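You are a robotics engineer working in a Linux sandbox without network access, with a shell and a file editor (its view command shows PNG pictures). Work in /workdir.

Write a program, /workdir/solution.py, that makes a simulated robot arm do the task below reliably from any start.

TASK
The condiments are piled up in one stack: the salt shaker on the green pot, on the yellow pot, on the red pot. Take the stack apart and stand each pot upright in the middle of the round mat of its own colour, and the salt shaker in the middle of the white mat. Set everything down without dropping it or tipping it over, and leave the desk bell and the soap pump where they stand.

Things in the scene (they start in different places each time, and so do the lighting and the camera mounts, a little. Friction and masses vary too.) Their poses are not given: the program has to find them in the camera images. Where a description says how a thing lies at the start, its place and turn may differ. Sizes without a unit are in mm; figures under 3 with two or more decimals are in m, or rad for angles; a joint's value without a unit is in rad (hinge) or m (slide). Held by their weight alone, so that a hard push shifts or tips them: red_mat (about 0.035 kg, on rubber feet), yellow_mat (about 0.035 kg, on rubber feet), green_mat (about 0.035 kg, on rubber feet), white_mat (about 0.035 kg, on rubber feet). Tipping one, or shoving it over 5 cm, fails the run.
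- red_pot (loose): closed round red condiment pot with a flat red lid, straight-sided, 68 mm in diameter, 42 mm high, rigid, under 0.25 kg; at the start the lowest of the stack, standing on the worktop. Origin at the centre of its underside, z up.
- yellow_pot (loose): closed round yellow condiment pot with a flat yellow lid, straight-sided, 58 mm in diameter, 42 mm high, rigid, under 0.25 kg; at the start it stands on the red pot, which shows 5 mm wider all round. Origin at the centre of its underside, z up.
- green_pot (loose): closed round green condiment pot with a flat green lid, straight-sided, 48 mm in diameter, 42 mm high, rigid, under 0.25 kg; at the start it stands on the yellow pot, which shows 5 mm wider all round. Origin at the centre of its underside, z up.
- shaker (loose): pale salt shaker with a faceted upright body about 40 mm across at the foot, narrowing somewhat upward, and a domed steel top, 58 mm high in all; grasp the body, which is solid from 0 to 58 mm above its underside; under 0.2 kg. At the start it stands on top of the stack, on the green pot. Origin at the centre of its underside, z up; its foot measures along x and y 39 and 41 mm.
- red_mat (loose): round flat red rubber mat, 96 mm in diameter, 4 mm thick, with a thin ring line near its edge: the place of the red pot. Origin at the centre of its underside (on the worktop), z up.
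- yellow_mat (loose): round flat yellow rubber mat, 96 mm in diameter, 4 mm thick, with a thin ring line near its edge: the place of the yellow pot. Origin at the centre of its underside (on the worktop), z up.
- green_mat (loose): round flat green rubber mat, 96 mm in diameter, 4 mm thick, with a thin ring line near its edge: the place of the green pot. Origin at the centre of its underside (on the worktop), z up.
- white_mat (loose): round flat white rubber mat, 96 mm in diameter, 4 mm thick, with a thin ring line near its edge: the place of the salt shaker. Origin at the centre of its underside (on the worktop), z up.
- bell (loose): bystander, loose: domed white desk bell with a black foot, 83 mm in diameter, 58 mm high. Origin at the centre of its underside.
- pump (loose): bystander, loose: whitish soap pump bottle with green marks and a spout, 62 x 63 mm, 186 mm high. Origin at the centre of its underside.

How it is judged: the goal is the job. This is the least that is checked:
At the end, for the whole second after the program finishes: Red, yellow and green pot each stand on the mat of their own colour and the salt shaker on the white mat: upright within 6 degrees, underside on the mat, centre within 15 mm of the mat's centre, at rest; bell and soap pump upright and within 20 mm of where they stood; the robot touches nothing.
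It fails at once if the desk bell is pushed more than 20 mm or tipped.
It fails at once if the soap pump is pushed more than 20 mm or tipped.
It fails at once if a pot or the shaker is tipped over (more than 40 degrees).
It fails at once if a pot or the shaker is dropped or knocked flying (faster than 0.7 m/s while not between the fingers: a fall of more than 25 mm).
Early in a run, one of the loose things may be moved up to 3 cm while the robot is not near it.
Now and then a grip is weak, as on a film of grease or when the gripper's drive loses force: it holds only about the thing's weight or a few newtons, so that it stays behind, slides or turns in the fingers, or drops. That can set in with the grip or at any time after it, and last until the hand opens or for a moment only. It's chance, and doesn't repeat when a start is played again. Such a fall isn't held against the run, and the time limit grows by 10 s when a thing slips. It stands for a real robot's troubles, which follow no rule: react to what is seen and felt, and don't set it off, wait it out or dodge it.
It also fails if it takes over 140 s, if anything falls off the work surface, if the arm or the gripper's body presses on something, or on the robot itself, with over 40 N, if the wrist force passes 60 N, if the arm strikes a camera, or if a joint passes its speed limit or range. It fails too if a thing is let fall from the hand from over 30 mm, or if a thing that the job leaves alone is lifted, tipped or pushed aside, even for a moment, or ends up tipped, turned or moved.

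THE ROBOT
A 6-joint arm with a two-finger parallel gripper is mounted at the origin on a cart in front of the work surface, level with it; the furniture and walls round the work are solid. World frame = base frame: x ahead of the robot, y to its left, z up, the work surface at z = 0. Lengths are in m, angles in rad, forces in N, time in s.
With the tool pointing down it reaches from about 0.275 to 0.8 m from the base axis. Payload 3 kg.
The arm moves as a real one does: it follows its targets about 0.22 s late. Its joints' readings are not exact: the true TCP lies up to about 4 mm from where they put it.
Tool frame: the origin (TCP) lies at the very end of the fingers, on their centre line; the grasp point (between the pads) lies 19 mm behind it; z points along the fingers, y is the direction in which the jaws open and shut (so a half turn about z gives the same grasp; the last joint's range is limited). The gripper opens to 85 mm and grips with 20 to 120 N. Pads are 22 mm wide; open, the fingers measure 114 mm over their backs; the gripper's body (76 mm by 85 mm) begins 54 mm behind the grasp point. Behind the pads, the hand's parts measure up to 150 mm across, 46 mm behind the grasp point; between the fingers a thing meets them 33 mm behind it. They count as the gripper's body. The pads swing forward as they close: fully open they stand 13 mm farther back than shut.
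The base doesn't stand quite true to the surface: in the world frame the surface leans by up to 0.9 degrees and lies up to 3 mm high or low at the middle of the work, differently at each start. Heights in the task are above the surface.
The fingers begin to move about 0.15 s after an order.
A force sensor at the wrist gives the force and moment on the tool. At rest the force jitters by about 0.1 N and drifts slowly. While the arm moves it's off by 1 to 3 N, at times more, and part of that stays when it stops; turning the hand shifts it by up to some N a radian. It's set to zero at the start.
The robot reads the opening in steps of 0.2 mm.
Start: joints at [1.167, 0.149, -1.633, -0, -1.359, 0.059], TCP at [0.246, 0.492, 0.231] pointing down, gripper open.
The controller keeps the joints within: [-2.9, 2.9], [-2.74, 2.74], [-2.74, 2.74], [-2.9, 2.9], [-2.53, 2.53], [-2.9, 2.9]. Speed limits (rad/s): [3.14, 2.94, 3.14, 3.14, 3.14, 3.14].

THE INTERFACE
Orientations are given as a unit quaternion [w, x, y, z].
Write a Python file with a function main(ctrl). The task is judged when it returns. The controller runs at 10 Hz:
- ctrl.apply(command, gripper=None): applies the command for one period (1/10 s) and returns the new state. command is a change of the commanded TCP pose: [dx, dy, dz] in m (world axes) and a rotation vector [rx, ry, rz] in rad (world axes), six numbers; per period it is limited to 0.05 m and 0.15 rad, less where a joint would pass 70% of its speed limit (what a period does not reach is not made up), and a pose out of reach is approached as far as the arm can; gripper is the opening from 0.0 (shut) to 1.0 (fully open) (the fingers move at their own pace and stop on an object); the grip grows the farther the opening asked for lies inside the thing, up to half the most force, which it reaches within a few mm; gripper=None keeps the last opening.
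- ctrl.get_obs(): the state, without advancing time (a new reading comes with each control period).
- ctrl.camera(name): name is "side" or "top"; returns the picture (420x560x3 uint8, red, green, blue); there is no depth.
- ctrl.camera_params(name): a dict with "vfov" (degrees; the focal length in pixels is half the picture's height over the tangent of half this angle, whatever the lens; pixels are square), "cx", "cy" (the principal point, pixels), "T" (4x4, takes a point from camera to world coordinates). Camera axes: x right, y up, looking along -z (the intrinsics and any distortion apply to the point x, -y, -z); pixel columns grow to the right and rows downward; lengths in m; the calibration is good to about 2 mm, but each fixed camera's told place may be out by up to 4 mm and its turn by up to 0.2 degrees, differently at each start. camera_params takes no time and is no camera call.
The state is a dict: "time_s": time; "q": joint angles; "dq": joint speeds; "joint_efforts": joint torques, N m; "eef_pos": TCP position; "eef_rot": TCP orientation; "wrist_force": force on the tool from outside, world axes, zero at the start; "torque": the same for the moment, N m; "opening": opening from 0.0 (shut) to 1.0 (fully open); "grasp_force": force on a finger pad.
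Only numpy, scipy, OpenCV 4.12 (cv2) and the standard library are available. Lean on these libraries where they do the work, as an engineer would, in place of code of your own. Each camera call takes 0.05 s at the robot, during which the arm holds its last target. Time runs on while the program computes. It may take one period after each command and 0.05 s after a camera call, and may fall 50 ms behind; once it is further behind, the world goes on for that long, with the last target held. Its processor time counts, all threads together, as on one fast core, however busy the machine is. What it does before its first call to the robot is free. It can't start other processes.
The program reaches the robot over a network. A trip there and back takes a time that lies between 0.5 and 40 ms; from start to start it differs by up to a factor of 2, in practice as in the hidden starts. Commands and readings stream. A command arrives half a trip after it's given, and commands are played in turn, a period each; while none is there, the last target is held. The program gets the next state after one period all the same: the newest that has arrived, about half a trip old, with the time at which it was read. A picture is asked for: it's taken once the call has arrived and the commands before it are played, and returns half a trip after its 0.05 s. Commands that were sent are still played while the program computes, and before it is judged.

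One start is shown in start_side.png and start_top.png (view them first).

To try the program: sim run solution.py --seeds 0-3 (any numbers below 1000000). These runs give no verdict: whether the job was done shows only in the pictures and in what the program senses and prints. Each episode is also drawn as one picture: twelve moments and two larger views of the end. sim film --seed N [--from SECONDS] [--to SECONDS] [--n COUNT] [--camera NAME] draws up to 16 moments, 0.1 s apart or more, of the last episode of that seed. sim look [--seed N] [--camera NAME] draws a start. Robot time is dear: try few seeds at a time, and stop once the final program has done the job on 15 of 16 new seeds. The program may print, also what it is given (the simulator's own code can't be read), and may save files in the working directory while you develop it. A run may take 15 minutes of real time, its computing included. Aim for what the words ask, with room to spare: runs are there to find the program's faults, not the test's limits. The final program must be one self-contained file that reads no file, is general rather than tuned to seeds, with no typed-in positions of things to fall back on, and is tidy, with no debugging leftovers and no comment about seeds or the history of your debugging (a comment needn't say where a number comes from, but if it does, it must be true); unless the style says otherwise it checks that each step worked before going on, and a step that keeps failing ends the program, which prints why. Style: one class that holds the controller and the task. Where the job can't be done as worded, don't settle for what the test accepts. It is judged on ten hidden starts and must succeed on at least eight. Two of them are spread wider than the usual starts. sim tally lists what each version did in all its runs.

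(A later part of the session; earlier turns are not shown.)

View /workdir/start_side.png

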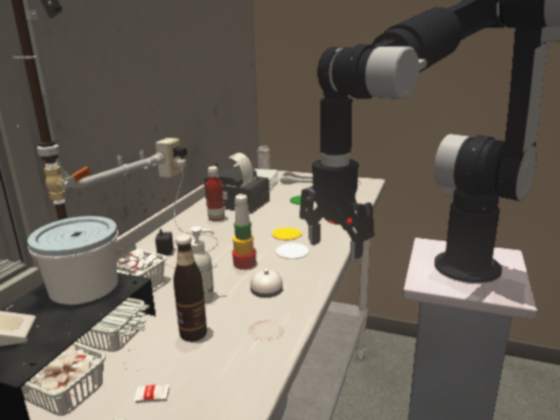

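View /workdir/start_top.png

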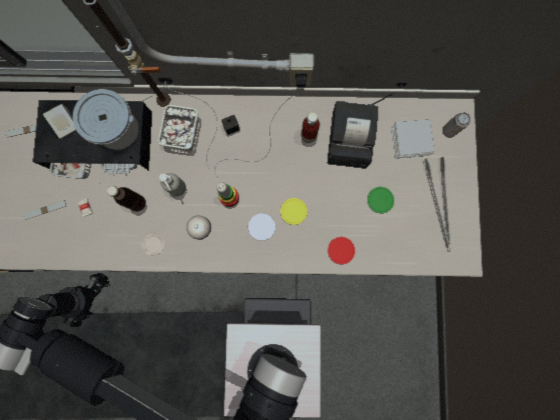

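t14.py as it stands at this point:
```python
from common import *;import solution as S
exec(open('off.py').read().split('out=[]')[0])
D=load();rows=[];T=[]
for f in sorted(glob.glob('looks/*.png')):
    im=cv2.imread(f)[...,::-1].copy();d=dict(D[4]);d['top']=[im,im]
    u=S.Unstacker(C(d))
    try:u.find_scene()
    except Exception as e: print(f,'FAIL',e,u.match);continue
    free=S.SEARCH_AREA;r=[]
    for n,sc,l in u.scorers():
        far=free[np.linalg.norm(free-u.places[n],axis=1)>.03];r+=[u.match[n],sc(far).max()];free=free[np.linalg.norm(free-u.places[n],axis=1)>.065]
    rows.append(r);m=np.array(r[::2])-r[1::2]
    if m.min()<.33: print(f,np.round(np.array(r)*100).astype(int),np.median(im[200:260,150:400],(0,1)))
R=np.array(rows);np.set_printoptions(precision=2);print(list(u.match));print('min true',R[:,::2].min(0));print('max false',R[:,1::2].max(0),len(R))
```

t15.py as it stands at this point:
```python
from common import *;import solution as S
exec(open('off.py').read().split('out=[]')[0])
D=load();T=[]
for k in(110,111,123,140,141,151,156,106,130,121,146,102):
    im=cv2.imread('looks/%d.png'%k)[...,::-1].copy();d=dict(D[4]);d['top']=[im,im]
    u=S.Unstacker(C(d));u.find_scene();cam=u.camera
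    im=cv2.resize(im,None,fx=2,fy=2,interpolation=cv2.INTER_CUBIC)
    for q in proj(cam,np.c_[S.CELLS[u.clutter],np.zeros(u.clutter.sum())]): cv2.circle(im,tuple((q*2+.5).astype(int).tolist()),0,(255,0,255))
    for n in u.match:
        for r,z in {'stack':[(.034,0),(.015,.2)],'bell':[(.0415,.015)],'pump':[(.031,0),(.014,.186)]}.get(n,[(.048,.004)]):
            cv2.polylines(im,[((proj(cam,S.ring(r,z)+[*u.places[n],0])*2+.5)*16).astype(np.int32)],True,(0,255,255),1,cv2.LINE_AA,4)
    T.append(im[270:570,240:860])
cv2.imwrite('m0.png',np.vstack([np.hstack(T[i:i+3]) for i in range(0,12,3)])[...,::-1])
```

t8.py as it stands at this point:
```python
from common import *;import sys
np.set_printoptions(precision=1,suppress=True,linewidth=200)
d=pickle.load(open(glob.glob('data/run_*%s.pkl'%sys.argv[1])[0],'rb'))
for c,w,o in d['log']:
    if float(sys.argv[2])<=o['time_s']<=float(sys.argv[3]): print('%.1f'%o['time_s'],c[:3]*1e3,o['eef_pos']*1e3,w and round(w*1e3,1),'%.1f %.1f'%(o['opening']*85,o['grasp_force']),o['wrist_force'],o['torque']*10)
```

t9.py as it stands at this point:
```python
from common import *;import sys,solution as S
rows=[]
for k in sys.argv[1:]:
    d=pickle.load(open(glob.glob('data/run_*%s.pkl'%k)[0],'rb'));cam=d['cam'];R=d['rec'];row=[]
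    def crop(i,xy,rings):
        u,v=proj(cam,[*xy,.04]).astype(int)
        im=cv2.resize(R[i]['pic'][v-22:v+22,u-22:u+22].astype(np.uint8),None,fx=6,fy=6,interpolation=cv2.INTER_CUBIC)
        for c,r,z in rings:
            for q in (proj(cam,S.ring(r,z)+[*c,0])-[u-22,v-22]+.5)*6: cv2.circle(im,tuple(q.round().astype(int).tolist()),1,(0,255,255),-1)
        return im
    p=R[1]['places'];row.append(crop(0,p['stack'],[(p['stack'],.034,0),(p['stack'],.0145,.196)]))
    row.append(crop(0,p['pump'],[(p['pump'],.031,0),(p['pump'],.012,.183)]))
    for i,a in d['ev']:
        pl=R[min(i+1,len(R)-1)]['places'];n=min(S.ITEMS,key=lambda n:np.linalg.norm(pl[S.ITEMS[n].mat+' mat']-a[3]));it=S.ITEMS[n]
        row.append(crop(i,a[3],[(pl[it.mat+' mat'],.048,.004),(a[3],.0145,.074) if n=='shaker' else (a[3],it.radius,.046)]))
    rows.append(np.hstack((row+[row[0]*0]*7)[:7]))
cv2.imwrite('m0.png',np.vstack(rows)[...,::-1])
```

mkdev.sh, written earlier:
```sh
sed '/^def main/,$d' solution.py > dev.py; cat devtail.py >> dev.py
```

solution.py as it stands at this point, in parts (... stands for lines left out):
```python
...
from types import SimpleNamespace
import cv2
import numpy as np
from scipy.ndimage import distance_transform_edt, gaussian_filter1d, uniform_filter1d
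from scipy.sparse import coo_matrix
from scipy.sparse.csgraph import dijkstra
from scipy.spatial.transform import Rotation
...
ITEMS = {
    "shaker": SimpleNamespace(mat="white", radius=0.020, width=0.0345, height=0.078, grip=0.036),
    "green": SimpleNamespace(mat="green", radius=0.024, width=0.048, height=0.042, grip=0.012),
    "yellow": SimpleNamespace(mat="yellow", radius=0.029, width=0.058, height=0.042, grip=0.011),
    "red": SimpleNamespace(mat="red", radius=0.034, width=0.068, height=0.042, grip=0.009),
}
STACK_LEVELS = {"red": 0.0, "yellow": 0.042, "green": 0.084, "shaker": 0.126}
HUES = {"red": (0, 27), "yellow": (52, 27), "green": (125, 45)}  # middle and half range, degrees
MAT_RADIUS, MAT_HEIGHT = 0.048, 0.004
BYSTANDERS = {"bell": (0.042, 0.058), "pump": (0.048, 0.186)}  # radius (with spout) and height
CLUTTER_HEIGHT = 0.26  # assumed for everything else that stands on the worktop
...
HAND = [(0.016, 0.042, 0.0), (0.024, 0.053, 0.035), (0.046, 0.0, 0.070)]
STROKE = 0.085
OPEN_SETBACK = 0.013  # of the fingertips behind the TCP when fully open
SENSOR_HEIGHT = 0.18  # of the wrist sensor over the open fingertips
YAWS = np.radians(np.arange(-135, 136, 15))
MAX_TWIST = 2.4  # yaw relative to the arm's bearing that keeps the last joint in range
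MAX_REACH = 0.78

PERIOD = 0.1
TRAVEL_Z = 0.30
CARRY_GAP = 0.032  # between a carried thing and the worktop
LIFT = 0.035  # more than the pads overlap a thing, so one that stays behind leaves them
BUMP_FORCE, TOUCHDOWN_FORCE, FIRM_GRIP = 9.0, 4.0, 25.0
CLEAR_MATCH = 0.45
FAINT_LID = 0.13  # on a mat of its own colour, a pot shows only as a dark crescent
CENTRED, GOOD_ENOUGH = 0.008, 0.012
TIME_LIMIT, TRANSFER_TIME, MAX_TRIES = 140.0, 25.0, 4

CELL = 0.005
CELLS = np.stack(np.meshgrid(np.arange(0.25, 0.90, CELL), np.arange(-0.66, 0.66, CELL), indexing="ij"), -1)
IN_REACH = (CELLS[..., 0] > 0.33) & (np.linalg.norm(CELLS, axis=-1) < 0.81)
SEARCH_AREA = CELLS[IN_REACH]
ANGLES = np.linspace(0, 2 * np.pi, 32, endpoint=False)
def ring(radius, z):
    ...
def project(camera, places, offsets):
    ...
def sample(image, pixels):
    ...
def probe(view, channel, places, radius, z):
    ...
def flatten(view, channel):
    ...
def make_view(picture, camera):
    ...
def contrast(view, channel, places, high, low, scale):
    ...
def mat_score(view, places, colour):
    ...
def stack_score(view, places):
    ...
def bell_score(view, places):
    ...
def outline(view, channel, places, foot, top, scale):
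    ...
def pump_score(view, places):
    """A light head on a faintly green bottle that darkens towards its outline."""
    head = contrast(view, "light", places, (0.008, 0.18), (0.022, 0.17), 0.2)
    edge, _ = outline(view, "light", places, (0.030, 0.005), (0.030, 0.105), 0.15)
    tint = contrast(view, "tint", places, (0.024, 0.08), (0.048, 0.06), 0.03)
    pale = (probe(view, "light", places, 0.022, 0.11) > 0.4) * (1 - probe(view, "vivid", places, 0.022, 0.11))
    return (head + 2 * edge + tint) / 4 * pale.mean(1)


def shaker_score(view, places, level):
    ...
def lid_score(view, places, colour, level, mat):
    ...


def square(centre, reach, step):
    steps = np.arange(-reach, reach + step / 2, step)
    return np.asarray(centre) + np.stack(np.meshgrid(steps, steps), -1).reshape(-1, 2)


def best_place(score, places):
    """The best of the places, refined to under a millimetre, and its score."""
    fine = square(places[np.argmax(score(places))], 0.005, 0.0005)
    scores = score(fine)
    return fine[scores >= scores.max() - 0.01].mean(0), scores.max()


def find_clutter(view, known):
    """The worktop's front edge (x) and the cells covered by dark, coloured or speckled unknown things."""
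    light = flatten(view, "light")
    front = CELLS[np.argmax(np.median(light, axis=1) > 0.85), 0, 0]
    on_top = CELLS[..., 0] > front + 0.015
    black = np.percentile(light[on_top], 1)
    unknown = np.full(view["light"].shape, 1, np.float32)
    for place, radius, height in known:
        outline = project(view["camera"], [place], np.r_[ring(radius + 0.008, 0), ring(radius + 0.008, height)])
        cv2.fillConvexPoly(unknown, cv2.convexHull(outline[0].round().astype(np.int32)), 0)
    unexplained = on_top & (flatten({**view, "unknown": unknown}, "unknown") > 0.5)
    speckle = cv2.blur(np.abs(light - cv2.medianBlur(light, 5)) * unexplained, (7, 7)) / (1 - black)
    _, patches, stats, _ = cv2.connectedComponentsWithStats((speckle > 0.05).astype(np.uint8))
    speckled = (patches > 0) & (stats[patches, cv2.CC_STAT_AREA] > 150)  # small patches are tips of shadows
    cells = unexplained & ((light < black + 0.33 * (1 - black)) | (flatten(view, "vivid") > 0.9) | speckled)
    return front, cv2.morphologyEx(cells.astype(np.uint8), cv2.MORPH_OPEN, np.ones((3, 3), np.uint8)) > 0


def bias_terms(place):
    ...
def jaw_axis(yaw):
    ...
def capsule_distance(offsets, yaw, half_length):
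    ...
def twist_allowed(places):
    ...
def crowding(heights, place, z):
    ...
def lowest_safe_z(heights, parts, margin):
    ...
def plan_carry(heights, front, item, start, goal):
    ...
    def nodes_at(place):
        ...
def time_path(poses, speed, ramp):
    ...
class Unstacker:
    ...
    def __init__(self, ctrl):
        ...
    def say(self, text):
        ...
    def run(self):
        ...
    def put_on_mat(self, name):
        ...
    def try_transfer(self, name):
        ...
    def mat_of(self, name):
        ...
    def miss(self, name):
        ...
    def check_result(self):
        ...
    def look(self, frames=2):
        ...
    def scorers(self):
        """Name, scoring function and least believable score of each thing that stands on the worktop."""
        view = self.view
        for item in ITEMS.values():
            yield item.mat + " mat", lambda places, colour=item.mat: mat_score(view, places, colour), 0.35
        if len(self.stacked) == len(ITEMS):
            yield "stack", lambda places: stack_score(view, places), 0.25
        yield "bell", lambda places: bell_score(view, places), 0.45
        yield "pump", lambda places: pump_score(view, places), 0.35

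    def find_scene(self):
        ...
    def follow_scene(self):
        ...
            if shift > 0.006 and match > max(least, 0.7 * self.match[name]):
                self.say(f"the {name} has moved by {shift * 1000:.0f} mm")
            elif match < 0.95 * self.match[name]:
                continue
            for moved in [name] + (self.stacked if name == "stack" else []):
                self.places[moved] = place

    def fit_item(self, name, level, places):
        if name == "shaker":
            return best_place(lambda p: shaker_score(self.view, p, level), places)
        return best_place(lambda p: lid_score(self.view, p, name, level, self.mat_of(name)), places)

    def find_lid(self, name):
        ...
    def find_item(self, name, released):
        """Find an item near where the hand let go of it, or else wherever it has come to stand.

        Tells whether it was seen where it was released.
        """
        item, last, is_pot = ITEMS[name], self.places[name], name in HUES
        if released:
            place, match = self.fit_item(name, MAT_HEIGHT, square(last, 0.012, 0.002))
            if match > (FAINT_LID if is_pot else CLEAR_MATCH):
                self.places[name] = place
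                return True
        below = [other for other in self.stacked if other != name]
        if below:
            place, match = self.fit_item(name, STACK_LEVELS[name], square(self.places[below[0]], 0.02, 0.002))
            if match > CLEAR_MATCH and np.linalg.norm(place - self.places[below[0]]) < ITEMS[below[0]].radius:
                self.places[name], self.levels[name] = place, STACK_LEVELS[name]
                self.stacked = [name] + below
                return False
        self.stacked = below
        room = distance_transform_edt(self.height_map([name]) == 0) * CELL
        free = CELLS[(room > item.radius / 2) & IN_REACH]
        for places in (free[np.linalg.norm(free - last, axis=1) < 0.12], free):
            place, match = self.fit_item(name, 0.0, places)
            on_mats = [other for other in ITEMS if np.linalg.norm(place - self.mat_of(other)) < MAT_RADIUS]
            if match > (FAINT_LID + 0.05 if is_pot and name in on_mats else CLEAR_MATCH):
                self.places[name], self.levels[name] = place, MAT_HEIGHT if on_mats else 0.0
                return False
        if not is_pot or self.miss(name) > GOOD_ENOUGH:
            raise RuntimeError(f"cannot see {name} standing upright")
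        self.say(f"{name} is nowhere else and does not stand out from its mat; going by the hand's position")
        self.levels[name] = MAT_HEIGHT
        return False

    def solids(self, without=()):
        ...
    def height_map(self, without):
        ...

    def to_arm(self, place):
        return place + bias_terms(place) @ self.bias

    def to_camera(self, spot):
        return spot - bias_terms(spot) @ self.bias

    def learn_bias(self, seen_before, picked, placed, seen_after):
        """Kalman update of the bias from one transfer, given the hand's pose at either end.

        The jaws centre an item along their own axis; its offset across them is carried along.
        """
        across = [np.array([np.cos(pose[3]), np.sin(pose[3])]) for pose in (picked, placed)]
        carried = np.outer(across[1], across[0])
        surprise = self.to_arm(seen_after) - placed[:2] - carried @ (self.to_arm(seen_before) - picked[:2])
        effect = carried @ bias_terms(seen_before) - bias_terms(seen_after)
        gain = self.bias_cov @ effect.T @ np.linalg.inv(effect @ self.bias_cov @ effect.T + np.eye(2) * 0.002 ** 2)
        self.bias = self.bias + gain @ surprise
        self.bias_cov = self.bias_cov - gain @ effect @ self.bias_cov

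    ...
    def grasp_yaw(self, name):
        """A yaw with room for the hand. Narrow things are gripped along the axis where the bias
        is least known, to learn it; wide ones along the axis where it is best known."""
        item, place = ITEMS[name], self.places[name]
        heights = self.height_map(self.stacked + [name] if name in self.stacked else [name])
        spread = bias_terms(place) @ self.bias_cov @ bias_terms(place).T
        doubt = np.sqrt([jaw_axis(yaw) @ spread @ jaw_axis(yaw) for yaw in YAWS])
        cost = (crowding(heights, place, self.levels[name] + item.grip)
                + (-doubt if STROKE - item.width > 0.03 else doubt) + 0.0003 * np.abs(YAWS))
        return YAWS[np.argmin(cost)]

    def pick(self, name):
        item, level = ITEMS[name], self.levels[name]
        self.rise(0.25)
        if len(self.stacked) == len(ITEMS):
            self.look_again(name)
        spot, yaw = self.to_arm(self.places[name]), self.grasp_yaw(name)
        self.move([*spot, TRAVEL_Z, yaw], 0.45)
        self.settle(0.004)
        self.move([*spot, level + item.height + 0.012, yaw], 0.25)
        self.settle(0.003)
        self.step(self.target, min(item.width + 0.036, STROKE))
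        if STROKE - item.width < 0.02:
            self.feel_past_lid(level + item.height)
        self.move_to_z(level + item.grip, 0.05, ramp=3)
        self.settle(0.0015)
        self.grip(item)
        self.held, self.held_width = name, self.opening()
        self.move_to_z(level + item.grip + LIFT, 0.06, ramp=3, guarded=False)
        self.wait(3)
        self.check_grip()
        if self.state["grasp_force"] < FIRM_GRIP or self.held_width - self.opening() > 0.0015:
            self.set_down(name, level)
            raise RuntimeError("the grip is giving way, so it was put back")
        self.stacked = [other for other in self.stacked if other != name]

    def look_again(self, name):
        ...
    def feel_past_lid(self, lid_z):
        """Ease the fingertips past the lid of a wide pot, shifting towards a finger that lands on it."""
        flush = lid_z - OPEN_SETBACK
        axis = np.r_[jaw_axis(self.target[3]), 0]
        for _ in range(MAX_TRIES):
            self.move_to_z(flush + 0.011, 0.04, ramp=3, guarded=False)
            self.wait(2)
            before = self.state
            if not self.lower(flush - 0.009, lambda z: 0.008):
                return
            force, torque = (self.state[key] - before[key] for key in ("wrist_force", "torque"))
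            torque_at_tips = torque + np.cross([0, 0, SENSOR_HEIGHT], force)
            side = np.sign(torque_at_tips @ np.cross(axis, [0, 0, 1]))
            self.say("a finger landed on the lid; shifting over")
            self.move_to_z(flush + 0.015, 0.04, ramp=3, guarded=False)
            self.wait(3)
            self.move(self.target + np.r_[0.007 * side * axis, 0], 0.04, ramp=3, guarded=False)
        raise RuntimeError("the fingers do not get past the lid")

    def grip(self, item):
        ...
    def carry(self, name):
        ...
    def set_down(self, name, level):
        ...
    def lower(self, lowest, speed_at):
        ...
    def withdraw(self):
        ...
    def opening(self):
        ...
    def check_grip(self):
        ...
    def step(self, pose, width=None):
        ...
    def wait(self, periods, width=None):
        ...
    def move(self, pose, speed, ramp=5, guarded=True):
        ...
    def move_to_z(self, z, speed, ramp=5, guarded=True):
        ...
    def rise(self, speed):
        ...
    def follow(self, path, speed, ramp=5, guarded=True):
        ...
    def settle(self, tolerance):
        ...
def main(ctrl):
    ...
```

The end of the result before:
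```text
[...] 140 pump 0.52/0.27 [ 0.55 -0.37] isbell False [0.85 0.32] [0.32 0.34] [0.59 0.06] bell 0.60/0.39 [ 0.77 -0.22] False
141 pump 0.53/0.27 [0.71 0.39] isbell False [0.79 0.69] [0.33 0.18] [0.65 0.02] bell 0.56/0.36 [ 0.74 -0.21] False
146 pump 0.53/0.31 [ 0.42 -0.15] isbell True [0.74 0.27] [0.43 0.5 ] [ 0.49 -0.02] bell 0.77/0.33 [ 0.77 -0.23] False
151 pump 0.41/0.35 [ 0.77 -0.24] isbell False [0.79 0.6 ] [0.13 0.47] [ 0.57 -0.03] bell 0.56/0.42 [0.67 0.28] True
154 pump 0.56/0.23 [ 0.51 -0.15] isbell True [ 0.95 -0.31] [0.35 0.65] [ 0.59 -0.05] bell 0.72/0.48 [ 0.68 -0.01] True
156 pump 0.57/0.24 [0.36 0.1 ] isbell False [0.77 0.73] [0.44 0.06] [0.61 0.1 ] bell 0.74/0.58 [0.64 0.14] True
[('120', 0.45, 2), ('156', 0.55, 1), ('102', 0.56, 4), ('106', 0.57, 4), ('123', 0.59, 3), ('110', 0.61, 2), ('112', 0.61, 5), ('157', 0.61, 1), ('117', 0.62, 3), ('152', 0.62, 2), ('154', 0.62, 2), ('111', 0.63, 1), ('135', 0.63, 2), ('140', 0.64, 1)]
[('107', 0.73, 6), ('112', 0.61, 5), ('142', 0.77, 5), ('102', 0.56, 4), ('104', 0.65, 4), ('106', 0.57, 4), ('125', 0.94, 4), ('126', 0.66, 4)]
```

```bash
cd /workdir; python3 - <<'E'
exec(open('ed.py').read())
rep("(head + 2 * edge + tint) / 4 * pale.mean(1)","(head + 2 * edge + tint) / 4 * pale.mean(1) * np.clip(tint / 0.4, 0, 1)")
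rep('''        yield "bell", lambda places: bell_score(view, places), 0.45
        yield "pump", lambda places: pump_score(view, places), 0.35
''','''        yield "pump", lambda places: pump_score(view, places), 0.22
        yield "bell", lambda places: bell_score(view, places), 0.42
''')
rep("black + 0.33 * (1 - black)","black + 0.25 * (1 - black)")
rep('''def best_place(score, places):
    """The best of the places, refined to under a millimetre, and its score."""
    fine = square(places[np.argmax(score(places))], 0.005, 0.0005)
''','''def best_place(score, places, handicap=0.0):
    """The best of the places, after any handicap, refined to under a millimetre, and its score."""
    fine = square(places[np.argmax(score(places) - handicap)], 0.003, 0.0005)
''')
rep("def fit_item(self, name, level, places):","def fit_item(self, name, level, places, handicap=0.0):")
rep("shaker_score(self.view, p, level), places)","shaker_score(self.view, p, level), places, handicap)")
rep("self.mat_of(name)), places)","self.mat_of(name)), places, handicap)")
rep('''            place, match = self.fit_item(name, MAT_HEIGHT, square(last, 0.012, 0.002))
            if match > (FAINT_LID if is_pot else CLEAR_MATCH):''','''            near = square(last, 0.014, 0.002)
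            variance = np.linalg.eigvalsh(self.bias_spread(last))[-1] + 0.0025 ** 2
            place, match = self.fit_item(name, MAT_HEIGHT, near, 0.01 * ((near - last) ** 2).sum(1) / variance)
            if match > (FAINT_LID if is_pot else FAIR_MATCH):''')
rep("if match > CLEAR_MATCH and np","if match > (CLEAR_MATCH if is_pot else FAIR_MATCH) and np")
rep("CLEAR_MATCH = 0.45\n","CLEAR_MATCH, FAIR_MATCH = 0.42, 0.3  # needed of a thing found anywhere, or just where it should be\n")
rep('''        spread = bias_terms(place) @ self.bias_cov @ bias_terms(place).T
        doubt = np.sqrt([jaw_axis(yaw) @ spread @ jaw_axis(yaw) for yaw in YAWS])''','''        doubt = np.sqrt([jaw_axis(yaw) @ self.bias_spread(place) @ jaw_axis(yaw) for yaw in YAWS])''')
rep('''    def learn_bias(''','''    def bias_spread(self, place):
        return bias_terms(place) @ self.bias_cov @ bias_terms(place).T

    def learn_bias(''')
rep("        if STROKE - item.width < 0.02:","        if name in HUES and (STROKE - item.width < 0.02 or name not in self.stacked):")
rep("past the lid of a wide pot, shifting","past a pot's lid, shifting")
save()
E
python3 t14.py | tail -4; python3 t15.py; sh mkdev.sh; mv data/run_* old/; for s in 111 151 106 146; do :; done; sim run dev.py --seeds 111,151,106,146
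```

View /workdir/m0.png

```text
looks/151.png [100  37  70  12  93  20  94  21  49  13  41  11  53  31] [154. 154. 151.]
['white mat', 'green mat', 'yellow mat', 'red mat', 'stack', 'pump', 'bell']
min true [0.64 0.67 0.89 0.89 0.41 0.4  0.53]
max false [0.5  0.17 0.22 0.24 0.16 0.34 0.45] 60
seed 111: ran (91.2 s, 1.2 s of it while the program computed)
  peaks (forces smoothed over 0.04 s; joint_speed as a share of its limit): {'wrist_N': 17.82, 'joint_speed': 0.33}
  printed:
      3.8 s  the white mat has moved by 25 mm
     22.7 s  shaker stands 6 mm from the middle of its mat
     44.4 s  green stands 3 mm from the middle of its mat
     67.0 s  yellow stands 6 mm from the middle of its mat
     89.6 s  red stands 5 mm from the middle of its mat
     89.6 s  done; off centre: shaker 6 mm, green 3 mm, yellow 10 mm, red 5 mm
    rec 1799224274_381709
seed 151: ran (109.24 s, 1.44 s of it while the program computed)
  peaks (forces smoothed over 0.04 s; joint_speed as a share of its limit): {'wrist_N': 25.52, 'joint_speed': 0.37}
  printed:
      9.3 s  the yellow mat has moved by 16 mm
     22.8 s  shaker stands 4 mm from the middle of its mat
     41.3 s  green is nowhere else and does not stand out from its mat; going by the hand's position
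     41.3 s  green stands 0 mm from the middle of its mat
     61.2 s  yellow stands 2 mm from the middle of its mat
     78.7 s  red: the grip is giving way, so it was put back
     82.2 s  red stands 377 mm from the middle of its mat
    107.5 s  red stands 2 mm from the middle of its mat
    107.5 s  green is nowhere else and does not stand out from its mat; going by the hand's position
    107.5 s  done; off centre: shaker 4 mm, green 0 mm, yellow 2 mm, red 2 mm
    rec 1799224305_337573
seed 106: ran (86.42 s, 1.18 s of it while the program computed)
  peaks (forces smoothed over 0.04 s; joint_speed as a share of its limit): {'wrist_N': 22.47, 'joint_speed': 0.33}
  printed:
      9.9 s  the green mat has moved by 24 mm
     19.3 s  shaker stands 5 mm from the middle of its mat
     42.3 s  green stands 4 mm from the middle of its mat
     61.9 s  yellow stands 2 mm from the middle of its mat
     84.8 s  red stands 3 mm from the middle of its mat
     84.8 s  done; off centre: shaker 4 mm, green 4 mm, yellow 2 mm, red 3 mm
    rec 1799224271_327584
seed 146: ran (106.1 s, 1.26 s of it while the program computed)
  peaks (forces smoothed over 0.04 s; joint_speed as a share of its limit): {'wrist_N': 14.6, 'joint_speed': 0.43}
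  printed:
      3.0 s  the red mat has moved by 18 mm
     22.4 s  shaker stands 1 mm from the middle of its mat
     37.7 s  green: the grip is giving way, so it was put back
     41.8 s  green stands 309 mm from the middle of its mat
     62.0 s  green stands 2 mm from the middle of its mat
     81.3 s  yellow stands 1 mm from the middle of its mat
    104.5 s  red stands 2 mm from the middle of its mat
    104.5 s  done; off centre: shaker 1 mm, green 2 mm, yellow 1 mm, red 2 mm
    rec 1799224314_383771
seed 106 drawn, picture: /workdir/pics/film_34_106.png
seed 111 drawn, picture: /workdir/pics/film_34_111.png
seed 146 drawn, picture: /workdir/pics/film_34_146.png
seed 151 drawn, picture: /workdir/pics/film_34_151.png
4 run
```

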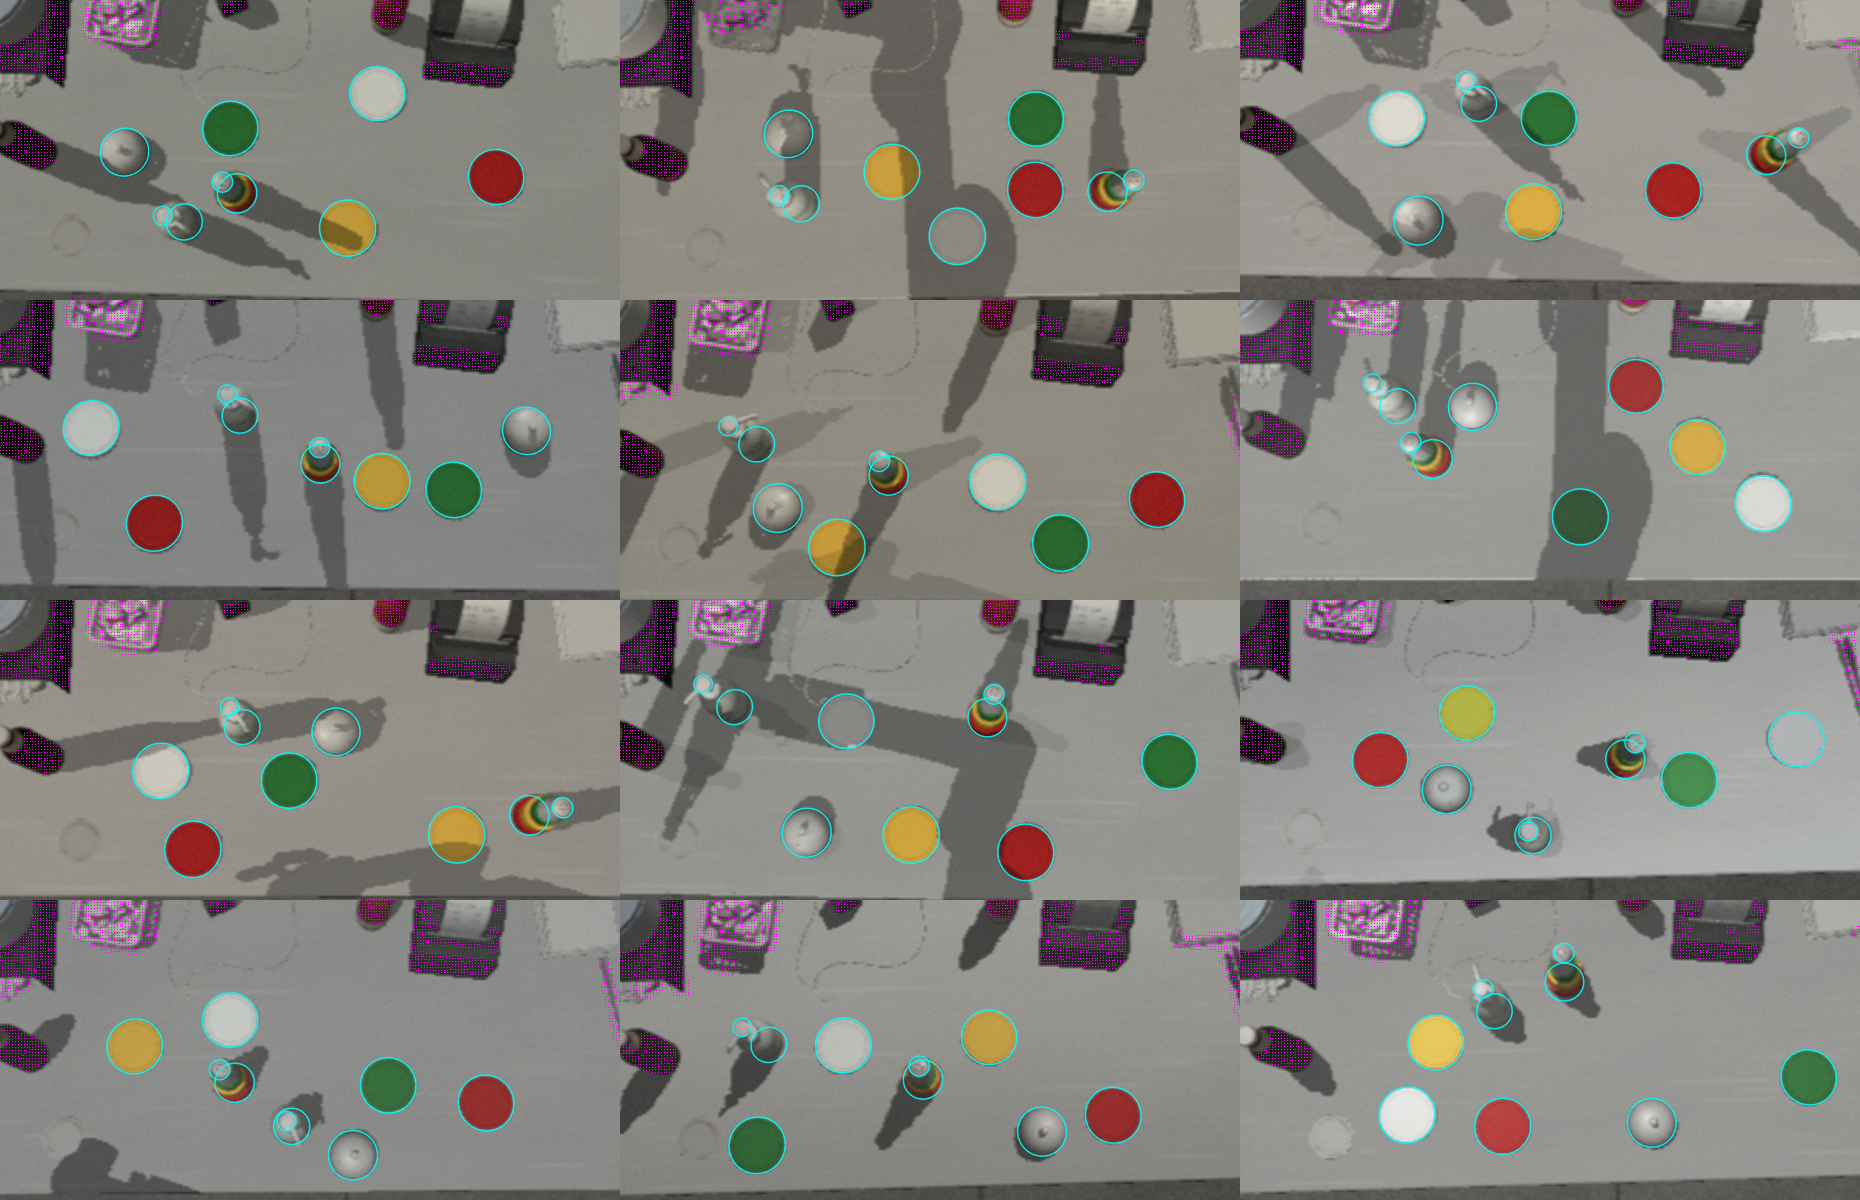

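```bash
cd /workdir; python3 t8.py 337573 73.5 78.8 | awk 'NR<22 || NR%4==0'; python3 t8.py 383771 31.5 37.8| awk 'NR<22 || NR%4==0'; python3 t9.py 381709 337573 327584 383771
```

View /workdir/m0.png

View /workdir/pics/film_34_151.png

```text
73.5 [527.4 237.2  30. ] [527.7 237.9  33.1] None 67.2 14.7 [-0.  -0.1 -0.9] [ 0.2 -0.1 -0. ]
73.7 [527.4 237.2  29. ] [527.6 237.8  32. ] None 67.2 14.7 [ 0.4  0.1 -0.9] [-0.1  0.   0.1]
73.8 [527.4 237.2  28. ] [527.5 237.8  31. ] None 67.2 14.7 [ 0.3 -0.5 -0.9] [-0.   0.   0.1]
73.8 [527.4 237.2  27. ] [527.4 237.8  29.9] None 67.2 14.7 [ 0.2  0.1 -0.6] [-0.1 -0.2 -0.1]
74.0 [527.4 237.2  26. ] [527.4 237.7  28.8] None 67.2 14.7 [ 0.6 -0.2 -1.1] [-0.1 -0.1 -0. ]
74.0 [527.4 237.2  25. ] [527.4 237.7  27.8] None 67.2 14.7 [ 0.3  0.1 -0.7] [-0.1  0.1  0.1]
74.2 [527.4 237.2  24. ] [527.4 237.7  26.8] None 67.2 14.7 [ 0.2  0.3 -1.3] [-0.2  0.1 -0. ]
74.2 [527.4 237.2  23. ] [527.4 237.7  25.8] None 67.2 14.7 [ 0.6  0.7 -1. ] [-0.1 -0.   0.1]
74.3 [527.4 237.2  22. ] [527.4 237.7  24.8] None 67.2 14.7 [ 0.5 -0.1 -1.1] [-0.1 -0.1  0. ]
74.5 [527.4 237.2  21. ] [527.4 237.7  23.8] None 67.2 14.7 [ 0.  -0.3 -0.7] [-0.  -0.1  0. ]
74.5 [527.4 237.2  20.5] [527.4 237.7  22.8] None 67.2 14.7 [ 0.4 -0.3 -1. ] [ 0.1 -0.  -0.1]
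74.7 [527.4 237.2  20. ] [527.3 237.7  21.9] None 67.2 14.7 [ 0.1 -0.2 -1.1] [-0.1  0.1 -0.1]
74.8 [527.4 237.2  19.5] [527.3 237.7  21.2] None 67.2 14.7 [ 0.3  0.2 -1.3] [-0.1 -0.1 -0. ]
74.8 [527.4 237.2  19. ] [527.4 237.7  20.7] None 67.2 14.7 [ 0.  -0.3 -1.3] [ 0.1  0.  -0. ]
75.0 [527.4 237.2  18.5] [527.4 237.7  20.2] None 67.2 14.7 [ 0.  -0.1 -0.9] [ 0.  -0.  -0.1]
75.0 [527.4 237.2  18. ] [527.4 237.7  19.7] None 67.2 14.7 [ 0.   0.  -0.9] [-0.  -0.1 -0. ]
75.2 [527.4 237.2  17.5] [527.6 237.4  19.2] None 67.2 14.7 [ 0.  -0.3 -1.1] [-0.1 -0.2 -0.1]
75.2 [527.4 237.2  17. ] [527.6 237.4  18.7] None 67.2 14.7 [ 0.3 -0.1 -1. ] [-0. -0. -0.]
75.3 [527.4 237.2  16.5] [527.6 237.4  18.2] None 67.2 14.7 [ 0.   0.1 -0.9] [-0.1  0.  -0. ]
75.5 [527.4 237.2  16. ] [527.6 237.4  17.7] None 67.2 14.7 [ 0.1 -0.1 -0.9] [-0.   0.1 -0.2]
75.5 [527.4 237.2  15.5] [527.6 237.4  17.2] None 67.2 14.7 [ 0.1 -0.1 -1.2] [-0.   0.   0.1]
75.8 [527.4 237.2  14. ] [527.6 237.3  15.7] None 67.2 14.7 [ 0.2  0.1 -1. ] [0.1 0.  0. ]
76.2 [527.4 237.2  12. ] [527.6 237.4  13.7] None 67.2 14.7 [ 0.1 -0.1 -1. ] [-0. -0.  0.]
76.7 [527.4 237.2  10. ] [527.6 237.4  11.7] None 67.2 14.7 [ 0.5 -0.1 -1.2] [0.  0.1 0.1]
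77.0 [527.4 237.2   8. ] [527.7 237.4   9.9] None 67.2 15.2 [0.1 0.6 1.8] [-0.2  0.4 -0. ]
77.5 [527.4 237.2   6. ] [527.9 237.5   8. ] None 67.2 14.7 [ 0.1 -0.6  2. ] [-1.9  0.1 -0. ]
77.8 [527.4 237.2   4. ] [527.5 237.3   5.6] None 67.2 14.7 [0.5 0.2 2. ] [-0.7  0.1 -0.1]
78.2 [527.4 237.2   2. ] [527.7 237.4   3.8] None 67.2 14.7 [-0.2 -0.2  1.6] [-1.9  0.1  0.1]
78.7 [527.4 237.2   1.5] [528.  237.6   2.5] None 66.3 64.8 [-1.6  2.  25.5] [-3.8  3.1 -0.3]
31.6 [505.7  35.2 123. ] [508.6  35.9 130.1] None 47.1 23.2 [ 0.4  0.6 -0.7] [ 0.1 -0.1  0.1]
31.7 [505.7  35.2 122. ] [507.4  35.7 127.2] None 47.1 23.2 [ 0.3  0.8 -1.1] [-0.1 -0.1  0.1]
31.8 [505.7  35.2 121. ] [506.5  35.6 124.9] None 47.1 23.2 [ 0.6  0.4 -0.3] [ 0.  -0.2  0.1]
31.9 [505.7  35.2 120. ] [506.2  35.5 123.3] None 47.1 23.2 [0.1 0.4 0.1] [-0.1 -0.2  0.1]
32.0 [505.7  35.2 119. ] [506.1  35.5 122.1] None 47.1 23.2 [ 0.4  0.7 -0.2] [ 0.1 -0.1  0.3]
32.1 [505.7  35.2 118. ] [505.9  35.5 121. ] None 47.1 23.2 [ 0.3  0.4 -0.1] [ 0.  -0.2  0.2]
32.2 [505.7  35.2 117. ] [505.9  35.5 119.9] None 47.1 23.2 [-0.1  0.5 -0.4] [-0.  -0.2  0.1]
32.3 [505.7  35.2 116. ] [505.8  35.5 118.8] None 47.1 23.2 [ 0.2  0.3 -0.4] [ 0.1 -0.2  0.1]
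32.4 [505.7  35.2 115. ] [505.8  35.5 117.8] None 47.1 23.2 [ 0.2  0.  -0.2] [-0.  -0.2  0. ]
32.5 [505.7  35.2 114. ] [505.8  35.5 116.8] None 47.1 23.2 [-0.1  0.3 -0.5] [ 0.  -0.1  0.1]
32.6 [505.7  35.2 113. ] [505.8  35.5 115.8] None 47.1 23.2 [ 0.2  0.1 -0.4] [-0.1 -0.   0.1]
32.7 [505.7  35.2 112. ] [505.8  35.5 114.8] None 47.1 23.2 [ 0.   0.3 -0.3] [-0.  -0.1  0.1]
32.8 [505.7  35.2 111. ] [505.8  35.5 113.8] None 47.1 23.2 [ 0.   0.7 -0.4] [-0.1 -0.1  0.3]
32.9 [505.7  35.2 110. ] [505.8  35.5 112.7] None 47.1 23.2 [ 0.2  0.6 -0.3] [-0.  -0.3  0.2]
33.0 [505.7  35.2 109. ] [505.8  35.5 111.8] None 47.1 23.2 [ 0.1  0.3 -0.4] [ 0.  -0.2  0.2]
33.1 [505.7  35.2 108. ] [505.8  35.5 110.8] None 47.1 23.2 [-0.1  0.6 -0.3] [ 0.1 -0.2  0.1]
33.2 [505.7  35.2 107.5] [505.8  35.5 109.8] None 47.1 23.2 [ 0.3  0.3 -0.4] [-0.  -0.1  0. ]
33.3 [505.7  35.2 107. ] [505.8  35.5 108.9] None 47.1 23.2 [ 0.   0.2 -0.5] [-0.  -0.1  0.2]
33.4 [505.7  35.2 106.5] [505.8  35.5 108.2] None 47.1 23.2 [ 0.1  0.6 -0.2] [ 0.  -0.1  0.2]
33.5 [505.7  35.2 106. ] [505.8  35.5 107.7] None 47.1 23.2 [ 0.4  0.2 -0.1] [ 0.  -0.   0.1]
33.6 [505.7  35.2 105.5] [505.8  35.5 107.2] None 47.1 23.2 [ 0.4  0.1 -0. ] [ 0.  -0.3  0.2]
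33.9 [505.7  35.2 104. ] [505.8  35.5 105.7] None 47.1 23.2 [ 0.1  0.2 -0.4] [ 0.  -0.1  0.2]
34.3 [505.7  35.2 102. ] [505.8  35.5 103.7] None 47.1 23.2 [ 0.3  0.3 -0.2] [ 0.  -0.2  0.1]
34.7 [505.7  35.2 100. ] [505.8  35.5 101.7] None 47.1 23.2 [ 0.   0.4 -0.6] [-0.  -0.   0.1]
35.1 [505.7  35.2  98. ] [505.8  35.5  99.6] None 47.1 23.2 [-0.1  0.3 -0.2] [-0.1 -0.   0.2]
35.5 [505.7  35.2  96. ] [505.8  35.5  97.6] None 47.1 23.2 [-0.4 -0.1 -0.3] [-0.  -0.1  0.1]
35.9 [505.7  35.2  94. ] [506.1  35.5  95.8] None 47.1 23.2 [0.8 0.8 3. ] [ 0.4 -0.9  0.1]
36.3 [505.7  35.2  92. ] [505.8  35.5  93.7] None 47.1 23.2 [1.1 0.9 3.2] [ 0.7 -0.9  0.1]
36.7 [505.7  35.2  90. ] [505.8  35.5  91.6] None 47.1 23.2 [0.8 1.  2.9] [ 0.7 -0.8  0.1]
37.1 [505.7  35.2  88. ] [505.8  35.1  89.7] None 47.1 23.2 [0.6 1.1 2.9] [ 0.8 -0.3  0.1]
37.5 [505.7  35.2  86. ] [505.9  35.1  87.7] None 47.3 23.2 [0.4 1.1 3.1] [ 0.4 -0.5  0.2]
```

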